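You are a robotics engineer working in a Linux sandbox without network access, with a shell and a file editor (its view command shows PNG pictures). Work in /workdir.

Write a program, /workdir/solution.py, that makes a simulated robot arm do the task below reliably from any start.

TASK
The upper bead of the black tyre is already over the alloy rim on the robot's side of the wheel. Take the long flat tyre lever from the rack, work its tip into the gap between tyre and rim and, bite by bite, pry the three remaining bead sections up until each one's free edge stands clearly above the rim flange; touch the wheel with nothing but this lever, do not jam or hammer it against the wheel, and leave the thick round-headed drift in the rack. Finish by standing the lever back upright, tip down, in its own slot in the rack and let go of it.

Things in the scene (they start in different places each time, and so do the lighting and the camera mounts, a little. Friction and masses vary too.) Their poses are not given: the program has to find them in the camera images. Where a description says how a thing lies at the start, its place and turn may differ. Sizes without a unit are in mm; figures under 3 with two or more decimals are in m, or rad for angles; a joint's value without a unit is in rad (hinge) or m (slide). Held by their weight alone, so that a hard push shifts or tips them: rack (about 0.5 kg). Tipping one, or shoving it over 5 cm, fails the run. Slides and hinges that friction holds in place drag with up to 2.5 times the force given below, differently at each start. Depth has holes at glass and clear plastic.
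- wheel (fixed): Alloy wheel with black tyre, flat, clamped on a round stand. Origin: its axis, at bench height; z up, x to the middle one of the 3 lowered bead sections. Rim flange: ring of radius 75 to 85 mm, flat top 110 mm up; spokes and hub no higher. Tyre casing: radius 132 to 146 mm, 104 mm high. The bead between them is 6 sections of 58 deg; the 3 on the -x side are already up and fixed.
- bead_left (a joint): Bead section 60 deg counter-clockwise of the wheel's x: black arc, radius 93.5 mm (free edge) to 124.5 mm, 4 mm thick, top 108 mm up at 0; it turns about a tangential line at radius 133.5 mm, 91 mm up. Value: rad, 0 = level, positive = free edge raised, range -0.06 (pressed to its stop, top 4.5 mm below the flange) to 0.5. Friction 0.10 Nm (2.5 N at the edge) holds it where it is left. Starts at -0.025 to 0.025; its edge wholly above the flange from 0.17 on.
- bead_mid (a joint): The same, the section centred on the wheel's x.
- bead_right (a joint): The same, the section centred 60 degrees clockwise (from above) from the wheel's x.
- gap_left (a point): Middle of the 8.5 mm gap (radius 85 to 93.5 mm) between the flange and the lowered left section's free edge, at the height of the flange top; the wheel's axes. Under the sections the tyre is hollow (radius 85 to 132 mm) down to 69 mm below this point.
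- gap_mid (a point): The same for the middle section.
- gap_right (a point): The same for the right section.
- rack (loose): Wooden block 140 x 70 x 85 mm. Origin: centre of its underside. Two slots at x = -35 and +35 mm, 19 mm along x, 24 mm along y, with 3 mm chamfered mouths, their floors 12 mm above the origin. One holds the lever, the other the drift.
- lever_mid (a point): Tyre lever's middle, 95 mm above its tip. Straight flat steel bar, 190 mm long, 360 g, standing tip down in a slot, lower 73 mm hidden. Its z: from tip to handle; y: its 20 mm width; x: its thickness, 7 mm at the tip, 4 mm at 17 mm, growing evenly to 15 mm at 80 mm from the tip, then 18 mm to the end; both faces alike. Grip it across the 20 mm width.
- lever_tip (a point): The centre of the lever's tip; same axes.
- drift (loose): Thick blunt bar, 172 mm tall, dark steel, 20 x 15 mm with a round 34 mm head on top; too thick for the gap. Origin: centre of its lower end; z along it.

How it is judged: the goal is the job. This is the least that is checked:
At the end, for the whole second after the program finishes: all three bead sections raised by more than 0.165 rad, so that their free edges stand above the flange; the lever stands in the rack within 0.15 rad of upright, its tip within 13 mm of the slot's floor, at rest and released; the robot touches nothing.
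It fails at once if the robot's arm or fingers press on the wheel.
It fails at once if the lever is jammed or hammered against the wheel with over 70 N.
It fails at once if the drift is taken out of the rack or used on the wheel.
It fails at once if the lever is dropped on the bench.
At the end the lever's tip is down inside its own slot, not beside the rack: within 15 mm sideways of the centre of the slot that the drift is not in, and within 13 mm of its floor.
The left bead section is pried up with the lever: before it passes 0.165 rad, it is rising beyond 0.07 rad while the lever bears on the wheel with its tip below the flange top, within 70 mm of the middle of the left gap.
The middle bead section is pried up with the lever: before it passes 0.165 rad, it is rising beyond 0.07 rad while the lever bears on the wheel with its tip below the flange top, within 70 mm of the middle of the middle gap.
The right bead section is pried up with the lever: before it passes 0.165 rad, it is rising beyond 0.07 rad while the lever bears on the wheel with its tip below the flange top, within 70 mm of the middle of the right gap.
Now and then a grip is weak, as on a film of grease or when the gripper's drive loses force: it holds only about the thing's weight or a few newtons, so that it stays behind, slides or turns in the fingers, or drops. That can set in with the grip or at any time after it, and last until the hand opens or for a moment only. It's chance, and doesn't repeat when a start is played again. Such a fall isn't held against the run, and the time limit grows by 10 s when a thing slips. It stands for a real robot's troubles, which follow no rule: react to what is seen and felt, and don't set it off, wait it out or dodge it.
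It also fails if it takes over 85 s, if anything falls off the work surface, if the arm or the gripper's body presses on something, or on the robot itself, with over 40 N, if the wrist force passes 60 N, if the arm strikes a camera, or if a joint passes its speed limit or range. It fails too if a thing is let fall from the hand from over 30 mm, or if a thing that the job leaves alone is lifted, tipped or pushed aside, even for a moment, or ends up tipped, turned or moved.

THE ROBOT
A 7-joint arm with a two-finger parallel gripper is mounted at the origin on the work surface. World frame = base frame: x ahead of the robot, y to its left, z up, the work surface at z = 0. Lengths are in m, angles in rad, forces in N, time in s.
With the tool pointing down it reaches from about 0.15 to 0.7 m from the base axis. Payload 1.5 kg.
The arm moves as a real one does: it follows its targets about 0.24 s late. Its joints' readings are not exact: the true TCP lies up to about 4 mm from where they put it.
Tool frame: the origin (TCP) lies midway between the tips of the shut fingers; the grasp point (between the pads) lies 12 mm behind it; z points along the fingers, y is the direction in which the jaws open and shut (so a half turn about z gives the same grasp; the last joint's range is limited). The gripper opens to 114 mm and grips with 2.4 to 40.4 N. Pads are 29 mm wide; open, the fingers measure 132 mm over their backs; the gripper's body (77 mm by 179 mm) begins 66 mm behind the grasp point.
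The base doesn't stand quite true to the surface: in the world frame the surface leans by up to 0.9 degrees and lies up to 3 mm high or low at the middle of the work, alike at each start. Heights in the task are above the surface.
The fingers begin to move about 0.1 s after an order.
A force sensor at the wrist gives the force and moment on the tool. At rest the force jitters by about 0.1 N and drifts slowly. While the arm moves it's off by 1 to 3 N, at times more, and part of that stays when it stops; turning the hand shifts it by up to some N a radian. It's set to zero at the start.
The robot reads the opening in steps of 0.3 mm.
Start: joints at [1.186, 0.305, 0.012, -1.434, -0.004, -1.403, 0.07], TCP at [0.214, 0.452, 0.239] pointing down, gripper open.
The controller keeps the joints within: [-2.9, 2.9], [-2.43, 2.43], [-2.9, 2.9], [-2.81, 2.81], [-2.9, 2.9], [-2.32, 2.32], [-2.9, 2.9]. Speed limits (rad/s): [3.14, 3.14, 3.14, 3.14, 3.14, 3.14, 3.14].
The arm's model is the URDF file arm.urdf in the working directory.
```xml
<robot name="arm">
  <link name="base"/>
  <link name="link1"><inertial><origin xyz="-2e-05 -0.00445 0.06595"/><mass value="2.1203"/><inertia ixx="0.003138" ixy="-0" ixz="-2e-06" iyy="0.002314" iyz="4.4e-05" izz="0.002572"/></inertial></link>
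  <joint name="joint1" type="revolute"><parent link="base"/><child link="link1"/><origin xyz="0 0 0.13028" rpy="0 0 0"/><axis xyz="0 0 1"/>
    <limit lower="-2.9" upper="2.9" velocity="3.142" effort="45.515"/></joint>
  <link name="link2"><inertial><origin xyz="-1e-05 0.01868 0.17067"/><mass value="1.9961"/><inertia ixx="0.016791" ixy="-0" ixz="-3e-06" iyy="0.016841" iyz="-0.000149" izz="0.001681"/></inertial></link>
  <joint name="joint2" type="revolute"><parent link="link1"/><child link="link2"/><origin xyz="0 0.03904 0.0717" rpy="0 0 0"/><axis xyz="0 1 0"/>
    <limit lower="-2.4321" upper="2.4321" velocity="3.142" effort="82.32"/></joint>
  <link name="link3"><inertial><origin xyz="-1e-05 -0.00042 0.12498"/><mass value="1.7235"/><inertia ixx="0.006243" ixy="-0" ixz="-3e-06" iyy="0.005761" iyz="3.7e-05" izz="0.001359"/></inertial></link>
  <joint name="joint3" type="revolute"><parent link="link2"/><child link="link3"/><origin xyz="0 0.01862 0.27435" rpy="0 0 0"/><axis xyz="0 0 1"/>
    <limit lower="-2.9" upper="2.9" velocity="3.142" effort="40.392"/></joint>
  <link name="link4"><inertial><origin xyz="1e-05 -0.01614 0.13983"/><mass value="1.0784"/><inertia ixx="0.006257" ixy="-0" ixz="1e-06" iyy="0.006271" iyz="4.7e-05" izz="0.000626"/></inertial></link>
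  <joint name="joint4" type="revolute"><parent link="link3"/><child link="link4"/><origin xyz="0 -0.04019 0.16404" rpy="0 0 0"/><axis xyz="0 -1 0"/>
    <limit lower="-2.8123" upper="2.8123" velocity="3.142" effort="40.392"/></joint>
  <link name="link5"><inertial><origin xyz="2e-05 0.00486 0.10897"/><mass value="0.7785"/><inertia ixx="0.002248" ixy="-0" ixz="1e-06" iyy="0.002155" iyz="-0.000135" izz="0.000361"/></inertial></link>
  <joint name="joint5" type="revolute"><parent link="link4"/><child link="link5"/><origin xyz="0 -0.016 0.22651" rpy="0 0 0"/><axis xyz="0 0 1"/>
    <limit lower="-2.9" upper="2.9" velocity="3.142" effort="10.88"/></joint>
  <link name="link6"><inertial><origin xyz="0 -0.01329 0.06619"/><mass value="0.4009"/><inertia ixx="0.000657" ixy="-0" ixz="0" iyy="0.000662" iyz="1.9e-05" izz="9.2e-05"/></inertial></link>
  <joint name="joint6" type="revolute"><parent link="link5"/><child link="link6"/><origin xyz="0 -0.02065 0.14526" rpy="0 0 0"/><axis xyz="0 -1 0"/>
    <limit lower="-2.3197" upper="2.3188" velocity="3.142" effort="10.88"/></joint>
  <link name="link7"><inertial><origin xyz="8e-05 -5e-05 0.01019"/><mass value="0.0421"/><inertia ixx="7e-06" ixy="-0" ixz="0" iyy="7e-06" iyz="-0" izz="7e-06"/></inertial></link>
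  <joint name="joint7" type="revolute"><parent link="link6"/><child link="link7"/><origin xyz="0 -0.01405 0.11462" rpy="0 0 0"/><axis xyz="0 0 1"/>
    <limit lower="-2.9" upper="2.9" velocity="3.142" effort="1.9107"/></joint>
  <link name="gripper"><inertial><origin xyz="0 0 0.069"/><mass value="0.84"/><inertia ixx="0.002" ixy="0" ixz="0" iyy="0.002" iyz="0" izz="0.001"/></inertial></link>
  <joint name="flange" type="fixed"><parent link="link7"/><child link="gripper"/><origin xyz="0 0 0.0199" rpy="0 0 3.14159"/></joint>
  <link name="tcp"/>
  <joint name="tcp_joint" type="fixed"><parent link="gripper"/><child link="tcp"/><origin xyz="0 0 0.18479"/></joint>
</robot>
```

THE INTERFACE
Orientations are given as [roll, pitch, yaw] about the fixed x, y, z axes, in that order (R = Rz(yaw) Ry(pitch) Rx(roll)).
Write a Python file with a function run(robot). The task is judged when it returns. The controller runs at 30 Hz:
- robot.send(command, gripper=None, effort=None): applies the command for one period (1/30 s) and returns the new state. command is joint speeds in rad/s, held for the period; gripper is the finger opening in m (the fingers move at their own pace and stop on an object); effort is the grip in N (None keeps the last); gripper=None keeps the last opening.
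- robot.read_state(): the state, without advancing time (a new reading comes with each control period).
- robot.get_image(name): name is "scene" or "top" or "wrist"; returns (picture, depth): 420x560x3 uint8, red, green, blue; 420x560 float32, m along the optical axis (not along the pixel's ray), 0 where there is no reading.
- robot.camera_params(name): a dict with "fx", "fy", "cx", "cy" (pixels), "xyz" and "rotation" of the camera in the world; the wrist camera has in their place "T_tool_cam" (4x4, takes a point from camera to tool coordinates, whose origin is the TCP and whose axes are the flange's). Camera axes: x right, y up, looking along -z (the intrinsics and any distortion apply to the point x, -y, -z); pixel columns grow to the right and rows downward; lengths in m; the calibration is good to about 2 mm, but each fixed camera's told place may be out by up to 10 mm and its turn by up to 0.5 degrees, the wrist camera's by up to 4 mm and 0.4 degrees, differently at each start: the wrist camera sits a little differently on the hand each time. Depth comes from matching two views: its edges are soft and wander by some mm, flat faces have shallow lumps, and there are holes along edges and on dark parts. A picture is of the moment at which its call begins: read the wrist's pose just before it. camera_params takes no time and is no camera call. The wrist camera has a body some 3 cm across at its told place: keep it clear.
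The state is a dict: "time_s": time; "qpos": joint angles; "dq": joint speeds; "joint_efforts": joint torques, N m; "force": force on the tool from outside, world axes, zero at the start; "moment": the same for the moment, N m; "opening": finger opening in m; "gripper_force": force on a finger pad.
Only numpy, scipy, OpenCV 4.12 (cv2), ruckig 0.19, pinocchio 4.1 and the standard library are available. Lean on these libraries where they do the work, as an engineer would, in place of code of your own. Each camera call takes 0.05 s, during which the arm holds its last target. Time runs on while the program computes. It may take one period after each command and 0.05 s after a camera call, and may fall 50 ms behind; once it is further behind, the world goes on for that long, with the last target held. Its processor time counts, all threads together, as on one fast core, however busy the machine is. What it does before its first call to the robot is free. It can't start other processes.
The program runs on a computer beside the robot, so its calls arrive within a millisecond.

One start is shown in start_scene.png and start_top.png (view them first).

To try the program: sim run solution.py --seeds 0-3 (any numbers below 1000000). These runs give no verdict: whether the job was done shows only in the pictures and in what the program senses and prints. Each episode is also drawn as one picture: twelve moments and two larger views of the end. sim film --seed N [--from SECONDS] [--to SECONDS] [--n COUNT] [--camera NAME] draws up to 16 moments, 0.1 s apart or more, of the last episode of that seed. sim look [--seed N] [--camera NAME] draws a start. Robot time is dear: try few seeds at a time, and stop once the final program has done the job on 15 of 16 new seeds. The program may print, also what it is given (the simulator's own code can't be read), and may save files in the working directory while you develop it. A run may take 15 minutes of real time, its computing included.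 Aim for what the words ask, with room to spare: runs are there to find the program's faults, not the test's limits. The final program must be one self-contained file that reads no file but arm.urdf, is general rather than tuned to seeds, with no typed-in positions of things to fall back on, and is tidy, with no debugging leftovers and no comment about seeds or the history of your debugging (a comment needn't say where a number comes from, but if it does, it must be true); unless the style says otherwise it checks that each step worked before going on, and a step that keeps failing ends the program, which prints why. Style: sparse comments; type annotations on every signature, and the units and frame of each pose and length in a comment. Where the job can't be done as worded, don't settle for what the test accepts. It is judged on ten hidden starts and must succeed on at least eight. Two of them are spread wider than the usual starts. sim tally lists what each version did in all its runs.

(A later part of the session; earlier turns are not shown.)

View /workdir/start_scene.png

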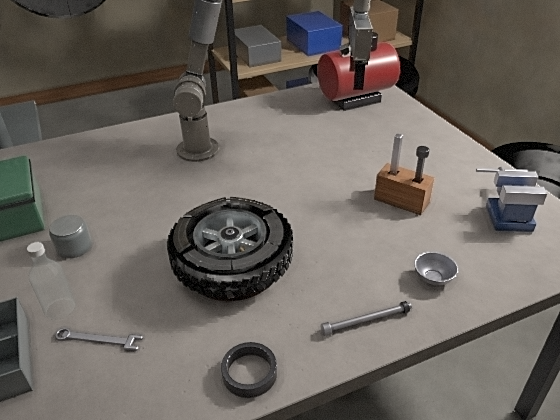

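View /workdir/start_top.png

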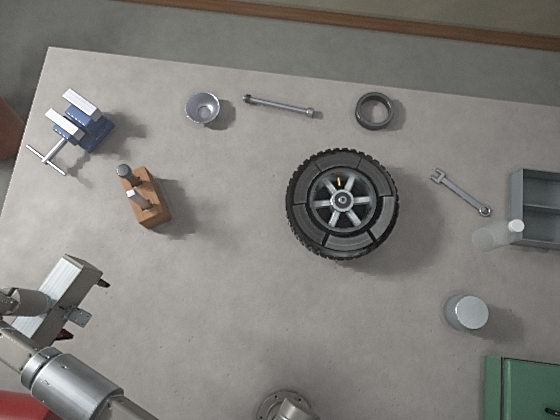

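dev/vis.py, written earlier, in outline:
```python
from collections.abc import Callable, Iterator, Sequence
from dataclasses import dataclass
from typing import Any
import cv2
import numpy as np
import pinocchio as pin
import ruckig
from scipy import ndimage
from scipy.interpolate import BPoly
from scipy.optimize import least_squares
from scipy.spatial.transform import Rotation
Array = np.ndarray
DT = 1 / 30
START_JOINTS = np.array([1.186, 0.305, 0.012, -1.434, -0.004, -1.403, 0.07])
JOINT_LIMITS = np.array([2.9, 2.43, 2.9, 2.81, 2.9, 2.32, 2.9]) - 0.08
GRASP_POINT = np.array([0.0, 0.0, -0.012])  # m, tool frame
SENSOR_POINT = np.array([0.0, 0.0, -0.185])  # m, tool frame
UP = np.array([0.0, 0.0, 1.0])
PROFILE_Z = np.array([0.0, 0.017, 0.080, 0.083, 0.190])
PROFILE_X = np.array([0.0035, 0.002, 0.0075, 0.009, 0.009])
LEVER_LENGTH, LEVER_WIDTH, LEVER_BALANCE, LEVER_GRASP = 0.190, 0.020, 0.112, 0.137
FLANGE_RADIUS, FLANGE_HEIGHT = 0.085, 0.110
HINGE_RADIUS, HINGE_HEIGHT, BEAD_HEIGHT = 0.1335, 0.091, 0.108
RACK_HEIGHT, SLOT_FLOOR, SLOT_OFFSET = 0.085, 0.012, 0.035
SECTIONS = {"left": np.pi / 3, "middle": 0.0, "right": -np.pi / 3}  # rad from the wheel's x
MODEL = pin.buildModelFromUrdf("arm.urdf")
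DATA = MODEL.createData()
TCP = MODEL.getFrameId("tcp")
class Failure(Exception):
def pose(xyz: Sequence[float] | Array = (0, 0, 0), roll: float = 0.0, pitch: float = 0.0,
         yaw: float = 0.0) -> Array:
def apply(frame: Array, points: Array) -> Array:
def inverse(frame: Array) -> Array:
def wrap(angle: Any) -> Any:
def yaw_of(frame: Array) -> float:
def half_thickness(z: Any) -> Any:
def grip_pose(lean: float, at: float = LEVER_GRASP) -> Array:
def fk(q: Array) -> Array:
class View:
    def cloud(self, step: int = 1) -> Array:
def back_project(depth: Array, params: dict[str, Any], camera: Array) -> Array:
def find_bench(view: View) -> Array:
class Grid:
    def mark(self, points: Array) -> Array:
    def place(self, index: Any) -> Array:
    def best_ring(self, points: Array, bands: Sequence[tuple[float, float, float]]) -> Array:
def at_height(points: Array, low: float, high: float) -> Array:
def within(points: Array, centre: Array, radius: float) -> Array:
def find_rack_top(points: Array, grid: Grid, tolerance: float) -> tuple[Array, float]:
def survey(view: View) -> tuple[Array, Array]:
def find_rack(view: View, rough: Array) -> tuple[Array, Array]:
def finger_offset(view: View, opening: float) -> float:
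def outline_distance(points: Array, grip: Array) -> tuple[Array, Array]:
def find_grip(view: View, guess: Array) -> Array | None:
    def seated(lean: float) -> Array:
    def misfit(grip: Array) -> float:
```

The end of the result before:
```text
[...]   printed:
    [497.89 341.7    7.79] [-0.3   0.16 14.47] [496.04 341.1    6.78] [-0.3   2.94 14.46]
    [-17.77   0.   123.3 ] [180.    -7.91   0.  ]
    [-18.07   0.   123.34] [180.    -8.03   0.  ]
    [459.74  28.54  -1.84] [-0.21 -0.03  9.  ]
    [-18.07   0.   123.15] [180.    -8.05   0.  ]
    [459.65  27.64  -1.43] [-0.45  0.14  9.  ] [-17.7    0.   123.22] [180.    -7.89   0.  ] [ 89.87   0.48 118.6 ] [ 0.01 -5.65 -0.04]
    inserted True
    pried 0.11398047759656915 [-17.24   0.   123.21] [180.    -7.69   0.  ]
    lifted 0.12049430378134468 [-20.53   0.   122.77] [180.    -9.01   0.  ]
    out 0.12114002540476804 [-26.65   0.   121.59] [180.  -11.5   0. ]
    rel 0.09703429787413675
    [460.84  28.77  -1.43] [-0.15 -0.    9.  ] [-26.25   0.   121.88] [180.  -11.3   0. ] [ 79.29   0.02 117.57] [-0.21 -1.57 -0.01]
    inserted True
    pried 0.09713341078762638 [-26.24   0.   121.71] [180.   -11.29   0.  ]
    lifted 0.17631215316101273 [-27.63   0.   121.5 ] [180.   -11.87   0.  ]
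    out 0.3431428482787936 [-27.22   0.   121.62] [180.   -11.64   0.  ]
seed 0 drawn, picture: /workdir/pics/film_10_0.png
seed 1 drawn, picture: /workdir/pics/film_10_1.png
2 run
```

```bash
cd /workdir; cat > dev/s4.py <<'E'
import sys; sys.path.insert(0,'dev')
from vis import *
import pickle,glob
np.set_printoptions(precision=2,suppress=True,linewidth=200)
for f in sorted(glob.glob('dev/p2_*')):
  log,sites=pickle.load(open(f,'rb'));print(f)
  site,g=sites['left'];base=None;last=''
  for i,(tag,q,s) in enumerate(log):
    T=fk(s['qpos'])
    if tag=='air' and i%15==0:
        L=T@g;print('air',np.degrees(pin.rpy.matrixToRpy(site[:3,:3].T@L[:3,:3]))[1].round(1),site[:3,:3].T@s['force'],site[:3,:3].T@s['moment'],(site[:3,:3].T@np.cross(apply(L,np.array([0,0,.112]))-apply(T,SENSOR_POINT),[0,0,-3.53])))
    for n in sites:
      if tag.startswith(n) and not tag.endswith('go') and (i%6==0):
        site,g=sites[n];o=[]
        for X in (fk(q),T):
            L=inverse(site)@X@g;p=apply(inverse(L),np.array([.085,0,.11]));o+= [np.degrees(pin.rpy.matrixToRpy(L[:3,:3]))[1],p[2]*1e3,(-p[0]-half_thickness(p[2]))*1e3]
        L=T@g;W=np.array([0,0,-3.53]);F=s['force']-W;M=s['moment']-np.cross(apply(L,np.array([0,0,.112]))-apply(T,SENSOR_POINT),W)
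        print(f"{s['time_s']:.2f} {tag:8s} cmd {o[0]:6.1f} {o[1]:5.1f} {o[2]:5.1f} act {o[3]:6.1f} {o[4]:5.1f} {o[5]:5.1f}",L[:3,:3].T@F,L[:3,:3].T@M,round(s['gripper_force']))
E
python3 dev/s4.py
```

```text
dev/p2_0.452.pkl
air -6.4 [ 0.44 -0.89 -3.62] [-0.1   0.26 -0.05] [0.   0.16 0.  ]
air -15.6 [ 0.27 -0.12 -3.39] [-0.    0.53  0.  ] [-0.    0.27  0.  ]
air -26.6 [ 0.18  0.38 -3.43] [-0.01  0.81 -0.02] [0.   0.38 0.  ]
air -37.4 [-0.31 -0.55 -4.8 ] [ 0.02  1.02 -0.01] [0.01 0.49 0.  ]
air -47.4 [-1.04 -0.73 -5.37] [ 0.01  1.33 -0.05] [0.01 0.56 0.  ]
air -50.2 [-0.15 -0.21 -4.77] [ 0.    1.22 -0.01] [0.   0.58 0.  ]
15.83 leftdown cmd   -5.6  -7.1   2.1 act   -5.6  -8.1   2.2 [-0.06 -0.02 -0.39] [-0.    0.19 -0.  ] 40
16.03 leftdown cmd   -5.4  -4.3   1.9 act   -5.6  -7.5   2.7 [-0.38  0.27 -0.12] [-0.    0.18 -0.01] 40
16.23 leftdown cmd   -5.3  -1.3   1.6 act   -5.6  -6.4   3.5 [0.15 0.05 0.04] [0.   0.16 0.  ] 40
16.43 leftdown cmd   -5.2   1.0   1.5 act   -5.4  -2.7   2.6 [ 0.04 -0.24 -0.06] [-0.    0.15 -0.01] 40
16.63 leftdown cmd   -5.2   1.2   1.5 act   -5.2   0.1   1.9 [ 0.21 -0.06 -0.2 ] [-0.01  0.16  0.  ] 40
16.83 leftdown cmd   -5.2   1.2   1.5 act   -5.2   0.8   1.7 [ 0.1  -0.01 -0.26] [0.01 0.15 0.01] 40
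17.03 leftin   cmd   -5.2   1.2   1.5 act   -5.2   1.0   1.5 [ 0.01 -0.11 -0.02] [0.   0.15 0.  ] 40
17.23 leftin   cmd   -5.2   1.2   0.8 act   -5.2   1.0   1.4 [ 0.06 -0.08 -0.04] [ 0.    0.17 -0.01] 40
17.43 leftin   cmd   -5.2   1.2  -0.4 act   -5.2   1.4   1.2 [-0.01 -0.08 -0.15] [-0.01  0.16 -0.  ] 40
17.63 leftin   cmd   -5.2   1.2  -1.0 act   -5.1   1.9   0.3 [ 0.02 -0.05 -0.2 ] [-0.02  0.17 -0.01] 40
17.83 leftin   cmd   -5.2   1.2  -1.0 act   -5.1   2.1  -0.7 [ 0.48  0.01 -0.09] [ 0.    0.14 -0.01] 40
18.03 leftins  cmd   -5.2   1.2  -1.0 act   -5.1   2.1  -0.7 [ 0.52  0.04 -0.07] [0.01 0.09 0.  ] 40
18.23 leftins  cmd   -5.2   2.9  -1.0 act   -5.2   2.1  -0.7 [ 0.43 -0.01 -0.03] [ 0.    0.09 -0.01] 40
18.43 leftins  cmd   -5.2   6.9  -1.0 act   -5.2   3.1  -0.7 [ 0.3  -0.1   0.03] [-0.    0.09  0.  ] 40
18.63 leftins  cmd   -5.2  10.9  -1.0 act   -5.3   5.6  -0.7 [ 0.29 -0.25 -0.17] [ 0.    0.08 -0.01] 40
18.83 leftins  cmd   -5.2  14.9  -1.0 act   -5.3   8.4  -0.7 [ 0.31 -0.08  0.07] [-0.    0.09 -0.01] 40
19.03 leftins  cmd   -5.2  18.9  -1.0 act   -5.3  12.8  -0.7 [ 0.1   0.12 -0.  ] [ 0.    0.09 -0.  ] 40
19.23 leftins  cmd   -5.2  22.9  -1.0 act   -5.2  17.8  -0.9 [ 0.1  -0.77 -0.05] [-0.01  0.08 -0.  ] 40
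19.43 leftins  cmd   -5.2  26.9  -1.0 act   -5.3  22.1  -1.0 [ 0.23 -0.31 -0.13] [ 0.    0.1  -0.02] 40
19.63 leftins  cmd   -5.2  30.9  -1.0 act   -5.3  26.1  -1.0 [ 0.05 -0.04  0.02] [0.01 0.09 0.  ] 40
19.83 leftins  cmd   -5.2  34.9  -1.0 act   -5.2  30.2  -0.9 [ 0.07 -0.55 -0.1 ] [ 0.    0.11 -0.01] 40
20.03 leftins  cmd   -5.2  37.2  -1.0 act   -5.2  34.1  -1.0 [ 0.09  0.07 -0.13] [-0.02  0.1  -0.02] 40
20.23 leftins  cmd   -5.2  37.2  -1.0 act   -5.2  36.4  -1.0 [ 0.52 -0.04 -0.17] [ 0.    0.09 -0.  ] 40
20.43 leftins  cmd   -5.2  37.2  -1.0 act   -5.2  36.9  -1.0 [ 0.35 -0.14 -0.42] [-0.    0.09  0.  ] 40
20.63 leftpry  cmd   -6.2  37.0  -1.0 act   -5.2  37.1  -1.0 [-0.07 -0.26 -0.08] [-0.02  0.11 -0.01] 40
20.83 leftpry  cmd   -9.6  37.0  -1.0 act   -6.1  39.3  -1.0 [-0.81 -0.66  1.37] [-0.1   0.37 -0.  ] 40
21.03 leftpry  cmd  -13.2  37.0  -1.0 act   -9.1  39.3  -1.3 [ 0.38 -0.48 -0.13] [-0.09  0.17  0.01] 40
21.23 leftpry  cmd  -16.8  37.0  -1.0 act  -12.5  39.3  -1.5 [ 0.04  0.15 -0.52] [-0.09  0.15  0.02] 40
21.43 leftpry  cmd  -20.4  37.0  -1.0 act  -16.1  39.2  -1.5 [ 0.62 -0.9   0.16] [-0.1   0.15 -0.  ] 40
21.63 leftpry  cmd  -23.9  37.0  -1.0 act  -19.6  39.1  -1.6 [ 0.34 -0.74  0.3 ] [-0.07  0.14  0.02] 40
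21.83 leftpry  cmd  -27.5  37.0  -1.0 act  -23.2  38.9  -1.6 [ 0.71 -0.34 -1.13] [0.01 0.24 0.02] 40
22.03 leftpry  cmd  -31.1  37.0  -1.0 act  -26.7  37.9  -1.4 [ 0.05  0.16 -2.69] [0.12 0.38 0.01] 40
22.23 leftpry  cmd  -34.7  37.0  -1.0 act  -30.2  37.8  -1.5 [ 0.53 -0.04 -1.62] [0.22 0.31 0.02] 40
22.43 leftpry  cmd  -38.2  37.0  -1.0 act  -33.7  37.8  -1.6 [ 0.6   0.57 -0.51] [0.31 0.21 0.02] 40
22.63 leftpry  cmd  -41.8  37.0  -1.0 act  -37.3  37.7  -1.6 [0.67 1.16 0.81] [0.36 0.09 0.04] 40
22.83 leftpry  cmd  -45.4  37.0  -1.0 act  -40.8  37.7  -1.7 [1.79 1.05 0.77] [ 0.36 -0.02  0.03] 40
23.03 leftpry  cmd  -48.8  37.0  -1.0 act  -44.4  37.7  -1.8 [1.85 1.15 0.63] [ 0.36 -0.16  0.04] 40
23.23 leftpry  cmd  -49.8  37.0  -1.0 act  -47.6  37.7  -1.9 [2.14 0.76 0.71] [ 0.37 -0.29  0.03] 40
23.43 leftpry  cmd  -49.8  37.0  -1.0 act  -49.2  37.6  -1.7 [ 1.73  0.56 -1.55] [ 0.21 -0.07  0.01] 40
23.63 leftpry  cmd  -49.8  37.0  -1.0 act  -49.6  37.4  -1.6 [ 1.15  0.42 -2.18] [0.13 0.04 0.  ] 40
23.88 leftlift cmd  -49.8  37.0  -0.3 act  -49.8  36.9  -1.5 [ 0.93  0.08 -2.06] [0.09 0.14 0.01] 40
24.08 leftlift cmd  -49.8  37.0   2.0 act  -49.8  36.8  -1.4 [ 0.43 -0.   -2.2 ] [0.07 0.26 0.  ] 40
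24.28 leftlift cmd  -49.8  37.0   4.4 act  -49.8  36.9  -1.3 [ 0.04 -0.2   0.35] [0.02 0.37 0.01] 40
24.48 leftlift cmd  -49.8  37.0   5.9 act  -49.5  36.7  -0.8 [-1.85 -0.52 -2.11] [-0.07  0.97  0.02] 40
24.68 leftlift cmd  -49.8  37.0   6.0 act  -49.5  34.6  -0.2 [-3.13 -0.07  0.02] [0.05 1.33 0.01] 40
24.88 leftlift cmd  -49.8  37.0   6.0 act  -49.4  35.0   0.4 [-5.96 -0.17  1.28] [ 0.03  2.02 -0.  ] 40
25.13 leftout  cmd  -49.8  36.6   6.0 act  -49.7  36.0   3.9 [-5.9  -0.97  1.12] [-0.17  2.09 -0.01] 40
25.33 leftout  cmd  -49.8  29.5   6.2 act  -49.8  36.1   5.7 [-6.26 -1.5  -0.62] [-0.39  2.17 -0.04] 40
25.53 leftout  cmd  -49.8  19.5   6.5 act  -50.0  31.4   8.1 [-6.17 -0.8  -1.25] [-0.14  1.97  0.01] 40
25.73 leftout  cmd  -49.8   9.5   5.4 act  -50.1  22.0   9.5 [-4.6  -0.89 -1.15] [-0.08  1.57  0.01] 40
25.93 leftout  cmd  -49.8  -0.4   4.0 act  -50.1  11.7   8.9 [-2.68 -0.55 -1.09] [-0.03  1.23  0.  ] 40
26.13 leftout  cmd  -49.8 -10.0   3.4 act  -50.1   1.7   8.0 [-2.06 -0.07 -0.65] [-0.03  0.67 -0.01] 40
26.33 leftout  cmd  -49.8 -13.0   3.2 act  -50.0  -8.6   4.8 [-0.86 -0.39 -0.67] [ 0.    0.61 -0.01] 40
26.53 leftout  cmd  -49.8 -13.0   3.2 act  -49.9 -12.6   3.4 [-1.81 -0.2  -0.31] [-0.03  0.66 -0.01] 40
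26.73 leftout  cmd  -49.8 -13.0   3.2 act  -49.9 -13.0   3.4 [-1.21 -0.2  -0.33] [-0.01  0.63 -0.01] 40
30.03 middown  cmd   -1.8  -7.2  -8.0 act   -1.6  -7.8  -8.7 [-1.72  0.1  -0.2 ] [-0.01  0.16 -0.01] 40
30.23 middown  cmd   -2.6  -5.3  -5.8 act   -2.1  -8.2  -5.1 [-1.62  0.33  0.28] [-0.01  0.14 -0.01] 40
30.43 middown  cmd   -3.4  -3.4  -3.5 act   -2.4  -4.4  -4.9 [-0.93  0.1  -0.18] [-0.01  0.18 -0.01] 40
30.63 middown  cmd   -4.2  -1.3  -1.2 act   -3.3  -3.2  -3.3 [-1.48 -0.06  0.07] [-0.01  0.17 -0.01] 40
30.83 middown  cmd   -5.0   0.7   0.9 act   -4.1  -1.7  -1.3 [-1.74 -0.22  0.07] [-0.01  0.19 -0.01] 40
31.03 middown  cmd   -5.2   1.2   1.5 act   -4.8   0.1   0.4 [-1.83  0.01 -0.27] [-0.01  0.2  -0.01] 40
31.23 middown  cmd   -5.2   1.2   1.5 act   -5.1   0.9   1.4 [-1.86  0.25  0.04] [-0.02  0.2  -0.02] 40
31.43 middown  cmd   -5.2   1.2   1.5 act   -5.2   1.0   1.6 [-1.83 -0.03  0.12] [-0.01  0.2  -0.01] 40
31.63 midin    cmd   -5.2   1.2   1.1 act   -5.2   1.1   1.6 [-1.82  0.05  0.05] [-0.02  0.2  -0.02] 40
31.83 midin    cmd   -5.2   1.2  -0.0 act   -5.2   1.1   1.2 [-1.91  0.18  0.08] [-0.02  0.21 -0.02] 40
32.03 midin    cmd   -5.2   1.2  -0.9 act   -5.2   1.1   0.2 [-1.85  0.1  -0.08] [-0.01  0.21 -0.02] 40
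32.23 midin    cmd   -5.2   1.2  -1.0 act   -5.2   1.0  -0.6 [-2.02 -0.01  0.02] [-0.01  0.2  -0.02] 40
32.43 midin    cmd   -5.2   1.2  -1.0 act   -5.2   1.0  -0.7 [-1.75  0.21 -0.03] [-0.02  0.16  0.01] 40
32.63 midins   cmd   -5.2   1.9  -1.0 act   -5.2   1.0  -0.7 [-1.72  0.07  0.06] [-0.02  0.15  0.  ] 40
32.83 midins   cmd   -5.2   5.5  -1.0 act   -5.2   1.7  -0.7 [-1.66  0.12  0.14] [-0.01  0.13 -0.01] 40
33.03 midins   cmd   -5.2   9.5  -1.0 act   -5.3   3.8  -0.6 [-1.92  0.23  0.17] [-0.01  0.15 -0.  ] 40
33.23 midins   cmd   -5.2  13.5  -1.0 act   -5.4   6.8  -0.6 [-1.73 -0.19  0.68] [-0.03  0.17 -0.02] 40
33.43 midins   cmd   -5.2  17.5  -1.0 act   -5.3  11.9  -0.6 [-1.73  0.58  0.1 ] [-0.01  0.14 -0.01] 40
33.63 midins   cmd   -5.2  21.5  -1.0 act   -5.2  16.6  -0.6 [-1.42 -0.08  0.45] [-0.01  0.14 -0.02] 40
33.83 midins   cmd   -5.2  25.5  -1.0 act   -5.2  20.9  -0.8 [-1.38  0.15 -0.08] [-0.02  0.15 -0.02] 40
34.03 midins   cmd   -5.2  29.5  -1.0 act   -5.2  24.9  -0.8 [-1.67 -0.3  -0.2 ] [-0.    0.15 -0.02] 40
34.23 midins   cmd   -5.2  33.5  -1.0 act   -5.2  28.9  -0.8 [-1.79 -0.2   0.32] [-0.02  0.14 -0.  ] 40
34.43 midins   cmd   -5.2  36.8  -1.0 act   -5.2  32.9  -0.8 [-1.64 -0.1  -0.11] [-0.02  0.13 -0.02] 40
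34.63 midins   cmd   -5.2  37.2  -1.0 act   -5.2  35.9  -0.9 [-1.55  0.1   0.64] [-0.01  0.14 -0.  ] 40
34.83 midins   cmd   -5.2  37.2  -1.0 act   -5.2  36.8  -0.9 [-1.64 -0.05  0.1 ] [-0.02  0.15 -0.01] 40
35.03 midpry   cmd   -5.5  37.0  -1.0 act   -5.2  37.0  -0.9 [-1.67 -0.26  0.2 ] [-0.05  0.17 -0.02] 40
35.23 midpry   cmd   -8.4  37.0  -1.0 act   -5.6  39.1  -1.1 [-2.07  0.12  2.08] [-0.01  0.13  0.01] 40
35.43 midpry   cmd  -12.0  37.0  -1.0 act   -8.0  39.2  -1.4 [-0.51  0.51  0.69] [-0.05  0.05 -0.02] 40
35.63 midpry   cmd  -15.6  37.0  -1.0 act  -11.4  39.1  -1.6 [-0.03 -0.74 -0.93] [-0.08 -0.   -0.02] 40
35.83 midpry   cmd  -19.2  37.0  -1.0 act  -14.9  39.1  -1.8 [-0.31  0.22 -1.26] [-0.1  -0.02 -0.01] 40
36.03 midpry   cmd  -22.7  37.0  -1.0 act  -18.5  38.9  -1.9 [-0.8   0.19 -1.29] [-0.07 -0.02 -0.02] 40
36.23 midpry   cmd  -26.3  37.0  -1.0 act  -22.0  38.7  -2.0 [-0.2 -0.3 -1.3] [-0.09 -0.02 -0.01] 40
36.43 midpry   cmd  -29.9  37.0  -1.0 act  -25.6  38.6  -2.1 [-0.15 -1.03 -1.52] [-0.12 -0.01 -0.04] 40
36.63 midpry   cmd  -33.5  37.0  -1.0 act  -29.2  38.4  -2.2 [-0.58 -0.02 -0.89] [-0.09  0.02 -0.02] 40
36.83 midpry   cmd  -37.0  37.0  -1.0 act  -32.7  38.3  -2.3 [-1.14 -0.75 -1.18] [-0.07  0.03 -0.01] 40
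37.03 midpry   cmd  -40.6  37.0  -1.0 act  -36.3  38.2  -2.3 [-0.56 -0.29  0.02] [-0.04  0.06 -0.02] 40
37.23 midpry   cmd  -44.2  37.0  -1.0 act  -39.9  37.9  -2.3 [-0.84 -0.41 -0.53] [-0.05  0.16 -0.02] 40
37.43 midpry   cmd  -47.8  37.0  -1.0 act  -43.5  36.9  -2.2 [-0.19  0.41 -0.16] [-0.02  0.38 -0.  ] 40
37.63 midpry   cmd  -49.8  37.0  -1.0 act  -47.0  36.8  -2.1 [-0.79  0.79  1.2 ] [0.02 0.35 0.01] 40
37.83 midpry   cmd  -49.8  37.0  -1.0 act  -49.0  36.6  -2.1 [-1.   -0.12 -0.18] [-0.05  0.38 -0.  ] 40
38.03 midpry   cmd  -49.8  37.0  -1.0 act  -49.6  36.6  -1.9 [-1.81  0.21  0.89] [-0.02  0.53  0.01] 40
38.28 midlift  cmd  -49.8  37.0  -0.8 act  -49.8  36.6  -1.8 [-2.06  0.32  2.91] [0.05 0.6  0.01] 40
38.48 midlift  cmd  -49.8  37.0   1.2 act  -49.8  36.7  -1.8 [-2.3 -0.2  3.5] [-0.08  0.62 -0.  ] 40
38.68 midlift  cmd  -49.8  37.0   3.6 act  -49.6  37.1  -1.9 [-1.73 -0.58  3.58] [-0.3   0.45 -0.01] 40
38.88 midlift  cmd  -49.8  37.0   5.7 act  -49.4  37.7  -1.6 [-3.62 -1.04  3.05] [-0.36  0.92 -0.03] 40
39.08 midlift  cmd  -49.8  37.0   6.0 act  -49.2  37.7  -1.0 [-5.68 -1.21  1.7 ] [-0.45  1.58 -0.03] 40
39.28 midlift  cmd  -49.8  37.0   6.0 act  -49.2  37.5   0.0 [-7.28 -1.18  1.92] [-0.44  2.02 -0.03] 40
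39.53 midout   cmd  -49.8  37.0   6.0 act  -49.6  37.1   4.0 [-6.83 -1.    2.27] [-0.36  1.96 -0.03] 40
39.73 midout   cmd  -49.8  32.7   6.1 act  -49.8  36.8   6.1 [-6.59 -0.6   0.34] [-0.34  1.92 -0.02] 40
39.93 midout   cmd  -49.8  22.9   6.4 act  -50.1  32.9   9.8 [-6.84 -0.71 -0.08] [-0.07  2.    0.01] 40
40.13 midout   cmd  -49.8  12.9   5.9 act  -50.4  23.9  12.2 [-5.49  0.52  0.02] [-0.05  1.59  0.02] 40
40.33 midout   cmd  -49.8   2.9   4.4 act  -50.3  13.8  11.3 [-3.62  0.08  0.16] [-0.01  1.19  0.01] 40
40.53 midout   cmd  -49.8  -7.1   3.6 act  -50.5   3.6  10.6 [-2.15  0.25  0.62] [-0.02  0.57 -0.  ] 40
40.73 midout   cmd  -49.8 -12.9   3.2 act  -50.1  -5.9   6.5 [-2.93 -0.04  0.37] [-0.    0.66  0.  ] 40
40.93 midout   cmd  -49.8 -13.0   3.2 act  -50.0 -11.6   4.7 [-2.22 -0.01  1.06] [-0.01  0.64  0.01] 40
41.13 midout   cmd  -49.8 -13.0   3.2 act  -49.9 -12.8   3.8 [-2.03  0.07  0.68] [-0.03  0.64 -0.  ] 40
dev/p2_0.580.pkl
air -5.6 [ 0.07  0.68 -3.37] [0.04 0.36 0.  ] [ 0.    0.16 -0.  ]
air -12.6 [-0.82  0.57 -3.36] [ 0.    0.6  -0.02] [ 0.    0.24 -0.  ]
air -23.5 [-0.98  0.71 -3.47] [0.04 0.81 0.  ] [ 0.    0.36 -0.  ]
air -34.4 [-0.09  1.07 -2.82] [0.05 1.03 0.01] [ 0.01  0.46 -0.  ]
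air -45.1 [-0.63  1.23 -2.04] [0.06 1.23 0.02] [ 0.01  0.55 -0.  ]
air -50.1 [-1.04  0.7  -2.15] [0.03 1.29 0.03] [ 0.    0.59 -0.  ]
15.63 leftdown cmd   -5.6  -8.2   4.1 act   -5.6  -8.4   4.2 [-0.14  0.43 -0.22] [ 0.03  0.2  -0.  ] 40
15.83 leftdown cmd   -5.5  -7.0   3.7 act   -5.6  -8.4   4.3 [ 0.05  0.48 -0.22] [ 0.02  0.22 -0.01] 40
16.03 leftdown cmd   -5.4  -4.2   2.9 act   -5.6  -8.4   4.2 [ 0.07  0.4  -0.09] [0.03 0.21 0.01] 40
16.23 leftdown cmd   -5.3  -1.3   2.1 act   -5.6  -8.4   3.9 [-0.03  0.62 -0.22] [ 0.03  0.2  -0.01] 40
16.43 leftdown cmd   -5.2   1.0   1.5 act   -5.4  -5.2   2.9 [-0.72  0.87 -0.05] [0.02 0.2  0.01] 40
16.63 leftdown cmd   -5.2   1.2   1.5 act   -5.2  -0.8   1.8 [ 0.21  0.65 -0.31] [ 0.04  0.21 -0.  ] 40
16.83 leftdown cmd   -5.2   1.2   1.5 act   -5.2   0.6   1.6 [ 0.13  0.61 -0.3 ] [0.02 0.2  0.01] 40
17.03 leftin   cmd   -5.2   1.2   1.5 act   -5.2   1.0   1.5 [-0.11  0.54 -0.03] [0.02 0.21 0.  ] 40
17.23 leftin   cmd   -5.2   1.2   0.8 act   -5.2   1.0   1.5 [-0.16  0.51 -0.01] [0.01 0.21 0.01] 40
17.43 leftin   cmd   -5.2   1.2  -0.4 act   -5.2   1.3   1.4 [-0.3   0.55 -0.31] [ 0.02  0.2  -0.01] 40
17.63 leftin   cmd   -5.2   1.2  -1.0 act   -5.2   1.6   0.7 [ 0.04  0.73 -0.67] [ 0.02  0.21 -0.  ] 40
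17.83 leftin   cmd   -5.2   1.2  -1.0 act   -5.1   1.7  -0.5 [ 0.29  0.84 -0.18] [0.03 0.19 0.01] 40
18.03 leftins  cmd   -5.2   1.2  -1.0 act   -5.2   1.7  -0.8 [ 0.38  0.71 -0.13] [0.04 0.11 0.01] 40
18.23 leftins  cmd   -5.2   2.9  -1.0 act   -5.2   1.8  -0.8 [ 0.21  0.77 -0.15] [0.04 0.08 0.01] 40
18.43 leftins  cmd   -5.2   6.9  -1.0 act   -5.2   3.2  -0.8 [0.34 0.83 0.26] [0.03 0.06 0.01] 40
18.63 leftins  cmd   -5.2  10.9  -1.0 act   -5.2   6.0  -0.8 [ 0.74  0.83 -0.33] [0.02 0.04 0.  ] 40
18.83 leftins  cmd   -5.2  14.9  -1.0 act   -5.2   9.1  -0.8 [ 0.94  0.88 -0.1 ] [0.02 0.08 0.01] 40
19.03 leftins  cmd   -5.2  18.9  -1.0 act   -5.2  13.0  -0.8 [0.47 0.67 0.08] [0.03 0.03 0.02] 40
19.23 leftins  cmd   -5.2  22.9  -1.0 act   -5.2  17.8  -0.9 [0.69 1.16 0.13] [0.02 0.07 0.01] 40
19.43 leftins  cmd   -5.2  26.9  -1.0 act   -5.2  22.0  -0.9 [ 0.63  0.77 -0.01] [ 0.02  0.03 -0.01] 40
19.63 leftins  cmd   -5.2  30.9  -1.0 act   -5.2  26.2  -0.9 [0.97 0.8  0.17] [0.03 0.05 0.01] 40
19.83 leftins  cmd   -5.2  34.9  -1.0 act   -5.2  30.2  -0.9 [ 0.17  0.88 -0.28] [0.03 0.06 0.  ] 40
20.03 leftins  cmd   -5.2  37.2  -1.0 act   -5.2  34.1  -0.9 [ 0.49  0.65 -0.03] [ 0.03  0.04 -0.01] 40
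20.23 leftins  cmd   -5.2  37.2  -1.0 act   -5.2  36.4  -0.9 [ 0.41  0.76 -0.12] [ 0.03  0.05 -0.  ] 40
20.43 leftins  cmd   -5.2  37.2  -1.0 act   -5.2  36.9  -0.9 [0.43 0.5  0.05] [ 0.03  0.05 -0.  ] 40
20.63 leftpry  cmd   -6.2  37.0  -1.0 act   -5.2  37.0  -0.9 [ 0.13  0.3  -0.07] [0.01 0.1  0.  ] 40
20.83 leftpry  cmd   -9.6  37.0  -1.0 act   -6.3  38.7  -0.9 [0.04 0.67 1.33] [-0.    0.19  0.02] 40
21.03 leftpry  cmd  -13.2  37.0  -1.0 act   -9.3  39.6  -1.3 [ 1.32  0.84 -0.01] [-0.03 -0.07  0.04] 40
21.23 leftpry  cmd  -16.8  37.0  -1.0 act  -12.7  39.6  -1.5 [ 1.54 -0.41  0.13] [ 0.01 -0.1   0.03] 40
21.43 leftpry  cmd  -20.4  37.0  -1.0 act  -16.3  39.6  -1.5 [ 2.28  0.79 -0.4 ] [ 0.03 -0.12  0.04] 40
21.63 leftpry  cmd  -23.9  37.0  -1.0 act  -19.8  38.3  -1.5 [ 1.91  0.69 -1.03] [ 0.08 -0.    0.03] 40
21.83 leftpry  cmd  -27.5  37.0  -1.0 act  -23.2  35.6  -1.4 [ 2.06  0.15 -0.04] [0.11 0.09 0.01] 40
22.03 leftpry  cmd  -31.1  37.0  -1.0 act  -26.7  35.5  -1.5 [2.06 1.56 0.26] [0.18 0.1  0.02] 40
22.23 leftpry  cmd  -34.7  37.0  -1.0 act  -30.3  35.5  -1.6 [1.89 1.82 1.08] [0.26 0.05 0.02] 40
22.43 leftpry  cmd  -38.2  37.0  -1.0 act  -33.8  35.5  -1.7 [2.68 1.72 0.64] [0.32 0.02 0.04] 40
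22.63 leftpry  cmd  -41.8  37.0  -1.0 act  -37.4  35.6  -1.7 [1.84 2.38 2.83] [0.38 0.03 0.03] 40
22.83 leftpry  cmd  -45.4  37.0  -1.0 act  -41.1  35.8  -1.8 [2.89 1.07 2.86] [ 0.28 -0.06  0.03] 40
23.03 leftpry  cmd  -48.8  37.0  -1.0 act  -44.8  36.0  -1.8 [3.08 1.58 4.1 ] [ 0.16 -0.11  0.01] 40
23.23 leftpry  cmd  -49.8  37.0  -1.0 act  -48.1  36.2  -2.0 [3.89 0.9  2.99] [ 0.01 -0.22 -0.01] 40
23.43 leftpry  cmd  -49.8  37.0  -1.0 act  -49.5  36.2  -1.9 [3.6  0.09 3.3 ] [-0.13 -0.12 -0.02] 40
23.63 leftpry  cmd  -49.8  37.0  -1.0 act  -49.7  36.2  -1.8 [ 2.91 -0.52  2.93] [-0.27  0.   -0.03] 40
23.88 leftlift cmd  -49.8  37.0  -0.3 act  -49.8  36.2  -1.8 [ 2.62 -0.98  2.5 ] [-0.43  0.11 -0.05] 40
24.08 leftlift cmd  -49.8  37.0   2.0 act  -49.8  36.2  -1.7 [ 2.37 -1.32  2.  ] [-0.54  0.17 -0.05] 40
24.28 leftlift cmd  -49.8  37.0   4.4 act  -49.8  36.3  -1.7 [ 2.69 -1.93  3.67] [-0.59  0.12 -0.05] 40
24.48 leftlift cmd  -49.8  37.0   5.9 act  -49.6  37.0  -1.2 [ 0.39 -0.84  3.45] [-0.45  0.68 -0.03] 40
24.68 leftlift cmd  -49.8  37.0   6.0 act  -49.4  36.9  -0.3 [-1.86 -0.42  1.72] [-0.38  1.51 -0.03] 40
24.88 leftlift cmd  -49.8  37.0   6.0 act  -49.5  36.5   1.3 [-3.46 -0.15  2.12] [-0.26  1.92 -0.03] 40
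25.13 leftout  cmd  -49.8  36.6   6.0 act  -49.7  36.5   4.5 [-3.69 -0.05  2.88] [-0.15  1.87 -0.01] 40
25.33 leftout  cmd  -49.8  29.5   6.2 act  -49.9  36.7   5.9 [-3.52 -0.12  2.28] [-0.27  1.83 -0.01] 40
25.53 leftout  cmd  -49.8  19.5   6.5 act  -50.1  32.6   8.3 [-3.29  0.38  1.24] [-0.01  1.75  0.03] 40
25.73 leftout  cmd  -49.8   9.5   5.4 act  -50.1  22.3   9.5 [-1.05  1.62  1.02] [ 0.02  1.4  -0.  ] 40
25.93 leftout  cmd  -49.8  -0.4   4.0 act  -50.1  11.7   8.4 [-0.99  0.52  1.38] [ 0.03  1.22 -0.  ] 40
26.13 leftout  cmd  -49.8 -10.0   3.4 act  -50.2   1.6   8.6 [ 0.2  -0.    1.68] [ 0.    0.71 -0.01] 40
26.33 leftout  cmd  -49.8 -13.0   3.2 act  -50.0  -8.2   5.2 [0.51 0.19 2.02] [ 0.03  0.7  -0.01] 40
26.53 leftout  cmd  -49.8 -13.0   3.2 act  -49.9 -12.6   3.6 [0.65 0.62 1.53] [0.02 0.68 0.  ] 40
26.73 leftout  cmd  -49.8 -13.0   3.2 act  -49.9 -13.0   3.4 [0.3  0.71 1.8 ] [ 0.03  0.71 -0.  ] 40
29.63 middown  cmd   -4.9  -7.2   0.3 act   -4.9  -7.9   0.3 [ 1.06 -1.35 -0.67] [-0.05  0.15 -0.02] 40
29.83 middown  cmd   -5.0  -4.8   0.6 act   -5.0  -7.7   1.0 [ 1.36 -1.19 -0.39] [-0.05  0.16 -0.02] 40
30.03 middown  cmd   -5.1  -1.9   1.0 act   -5.3  -7.4   3.6 [ 1.46 -1.88  0.04] [-0.08  0.1  -0.03] 40
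30.23 middown  cmd   -5.1   0.7   1.4 act   -5.2  -3.4   2.5 [ 1.36 -1.47 -0.5 ] [-0.05  0.16 -0.02] 40
30.43 middown  cmd   -5.2   1.2   1.5 act   -5.2  -0.2   2.0 [ 1.36 -1.93 -0.39] [-0.04  0.16 -0.02] 40
30.63 middown  cmd   -5.2   1.2   1.5 act   -5.2   0.8   1.8 [ 1.16 -1.62 -0.21] [-0.06  0.16 -0.03] 40
30.83 midin    cmd   -5.2   1.2   1.5 act   -5.2   0.9   1.7 [ 1.52 -1.45  0.04] [-0.06  0.16 -0.03] 40
31.03 midin    cmd   -5.2   1.2   1.0 act   -5.2   1.0   1.6 [ 1.26 -1.54  0.05] [-0.06  0.15 -0.03] 40
31.23 midin    cmd   -5.2   1.2  -0.2 act   -5.1   1.8   1.0 [ 1.71 -1.36 -0.2 ] [-0.06  0.15 -0.03] 40
31.43 midin    cmd   -5.2   1.2  -1.0 act   -5.0   3.3  -0.3 [ 1.19 -1.79  0.02] [-0.08  0.16 -0.03] 40
31.63 midin    cmd   -5.2   1.2  -1.0 act   -5.0   3.8  -0.8 [ 1.56 -1.2  -0.12] [-0.05  0.08 -0.02] 40
31.83 midin    cmd   -5.2   1.2  -1.0 act   -5.1   2.0  -0.8 [ 1.7 -1.2 -0.2] [-0.05  0.08 -0.03] 40
32.03 midins   cmd   -5.2   2.4  -1.0 act   -5.2   1.3  -0.9 [ 1.71 -1.44 -0.09] [-0.06  0.08 -0.04] 40
32.23 midins   cmd   -5.2   6.2  -1.0 act   -5.2   2.2  -0.8 [ 1.45 -1.39 -0.21] [-0.04  0.1  -0.02] 40
32.43 midins   cmd   -5.2  10.2  -1.0 act   -5.3   4.8  -0.8 [ 1.29 -1.67 -0.11] [-0.06  0.09 -0.03] 40
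32.63 midins   cmd   -5.2  14.2  -1.0 act   -5.3   7.8  -0.8 [ 1.44 -2.02  0.1 ] [-0.08  0.13 -0.02] 40
32.83 midins   cmd   -5.2  18.2  -1.0 act   -5.4  10.9  -0.7 [ 1.   -1.49  0.34] [-0.05  0.18 -0.03] 40
33.03 midins   cmd   -5.2  22.2  -1.0 act   -5.3  16.2  -0.7 [ 1.15 -1.29 -0.2 ] [-0.05  0.15 -0.03] 40
33.23 midins   cmd   -5.2  26.2  -1.0 act   -5.2  21.2  -0.8 [ 1.72 -1.61 -0.15] [-0.05  0.14 -0.02] 40
33.43 midins   cmd   -5.2  30.2  -1.0 act   -5.2  25.4  -0.9 [ 1.44 -1.52  0.38] [-0.06  0.11 -0.03] 40
33.63 midins   cmd   -5.2  34.2  -1.0 act   -5.2  29.4  -0.9 [ 1.93 -1.48 -0.24] [-0.05  0.09 -0.02] 40
33.83 midins   cmd   -5.2  37.0  -1.0 act   -5.2  33.4  -0.9 [ 2.02 -1.78 -0.01] [-0.07  0.07 -0.03] 40
34.03 midins   cmd   -5.2  37.2  -1.0 act   -5.2  36.2  -0.9 [ 1.4  -1.66  0.15] [-0.07  0.08 -0.02] 40
34.23 midins   cmd   -5.2  37.2  -1.0 act   -5.2  36.8  -0.9 [ 1.37 -1.59 -0.01] [-0.06  0.11 -0.02] 40
34.43 midpry   cmd   -5.8  37.0  -1.0 act   -5.2  37.0  -0.9 [ 1.4  -1.5   0.29] [-0.06  0.11 -0.02] 40
34.63 midpry   cmd   -9.0  37.0  -1.0 act   -5.8  40.0  -1.2 [ 1.62 -1.24  2.09] [-0.04  0.02 -0.01] 40
34.83 midpry   cmd  -12.6  37.0  -1.0 act   -8.5  40.1  -1.5 [ 2.59 -1.16  1.19] [-0.13  0.   -0.  ] 40
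35.03 midpry   cmd  -16.2  37.0  -1.0 act  -11.9  40.1  -1.7 [ 2.73 -2.15 -0.48] [-0.15 -0.06 -0.01] 40
35.23 midpry   cmd  -19.8  37.0  -1.0 act  -15.4  40.0  -1.9 [ 2.99 -2.44  0.15] [-0.17 -0.09 -0.01] 40
35.43 midpry   cmd  -23.3  37.0  -1.0 act  -19.0  39.8  -2.1 [ 2.4  -2.89 -0.45] [-0.19 -0.09 -0.02] 40
35.63 midpry   cmd  -26.9  37.0  -1.0 act  -22.6  39.6  -2.3 [ 3.5  -1.98 -1.08] [-0.19 -0.1  -0.02] 40
35.83 midpry   cmd  -30.5  37.0  -1.0 act  -26.1  39.5  -2.5 [ 3.45 -1.43 -0.9 ] [-0.22 -0.09 -0.02] 40
36.03 midpry   cmd  -34.1  37.0  -1.0 act  -29.7  39.3  -2.6 [ 3.79 -2.23 -0.19] [-0.23 -0.08 -0.02] 40
36.23 midpry   cmd  -37.6  37.0  -1.0 act  -33.3  39.1  -2.8 [ 2.58 -2.32 -0.98] [-0.19 -0.04 -0.02] 40
36.43 midpry   cmd  -41.2  37.0  -1.0 act  -36.8  38.9  -2.9 [ 3.14 -2.23 -0.44] [-0.18 -0.01 -0.01] 40
36.63 midpry   cmd  -44.8  37.0  -1.0 act  -40.4  38.8  -2.9 [ 3.39 -2.29 -0.19] [-0.17  0.02 -0.01] 40
36.83 midpry   cmd  -48.3  37.0  -1.0 act  -44.0  37.3  -2.8 [ 2.85 -2.19 -0.08] [-0.06  0.33  0.  ] 40
37.03 midpry   cmd  -49.8  37.0  -1.0 act  -47.3  36.8  -2.8 [ 2.38 -2.7  -1.07] [-0.09  0.37  0.  ] 40
37.23 midpry   cmd  -49.8  37.0  -1.0 act  -49.1  36.5  -2.7 [ 2.28 -2.18 -0.22] [-0.05  0.5   0.  ] 40
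37.43 midpry   cmd  -49.8  37.0  -1.0 act  -49.6  36.6  -2.5 [ 1.59 -1.99  2.15] [0.   0.63 0.01] 40
37.68 midlift  cmd  -49.8  37.0  -0.6 act  -49.7  36.9  -2.4 [ 0.98 -1.91  2.41] [0.02 0.79 0.01] 40
37.88 midlift  cmd  -49.8  37.0   1.6 act  -49.7  36.9  -2.3 [ 0.85 -1.94  2.61] [0.01 0.81 0.01] 40
38.08 midlift  cmd  -49.8  37.0   4.0 act  -49.6  37.2  -2.4 [ 1.07 -2.16  2.65] [-0.07  0.79  0.  ] 40
38.28 midlift  cmd  -49.8  37.0   5.8 act  -49.4  38.0  -2.0 [-0.64 -1.83  1.69] [-0.03  1.22  0.02] 40
38.48 midlift  cmd  -49.8  37.0   6.0 act  -49.2  38.2  -1.4 [-2.03 -1.55  0.71] [0.05 1.72 0.01] 40
38.68 midlift  cmd  -49.8  37.0   6.0 act  -49.5  37.6   2.0 [-2.25 -1.38  0.22] [0.06 1.77 0.02] 40
38.93 midout   cmd  -49.8  36.9   6.0 act  -49.7  37.1   5.1 [-1.94 -1.53 -0.37] [0.03 1.69 0.02] 40
39.13 midout   cmd  -49.8  31.2   6.1 act  -49.9  36.5   6.3 [-2.47 -1.42 -0.27] [-0.03  1.74  0.01] 40
39.33 midout   cmd  -49.8  21.2   6.4 act  -50.3  31.5  11.7 [-1.36 -0.83  0.14] [0.04 1.65 0.01] 40
39.53 midout   cmd  -49.8  11.2   5.7 act  -50.5  22.0  12.4 [-0.32 -1.76 -0.15] [-0.08  1.16 -0.06] 40
39.73 midout   cmd  -49.8   1.2   4.2 act  -50.3  12.3  11.2 [ 1.22 -1.79  0.24] [ 0.06  0.86 -0.01] 40
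39.93 midout   cmd  -49.8  -8.6   3.5 act  -50.2   2.3   8.3 [ 1.72 -1.63  0.21] [ 0.06  0.68 -0.  ] 40
40.13 midout   cmd  -49.8 -13.0   3.2 act  -50.0  -7.1   5.4 [ 1.18 -1.33  0.62] [ 0.03  0.68 -0.01] 40
40.33 midout   cmd  -49.8 -13.0   3.2 act  -49.9 -11.9   4.3 [ 1.25 -1.39  0.1 ] [ 0.05  0.7  -0.01] 40
40.53 midout   cmd  -49.8 -13.0   3.2 act  -49.9 -12.8   3.7 [ 1.63 -1.41  0.36] [ 0.04  0.68 -0.  ] 40
```

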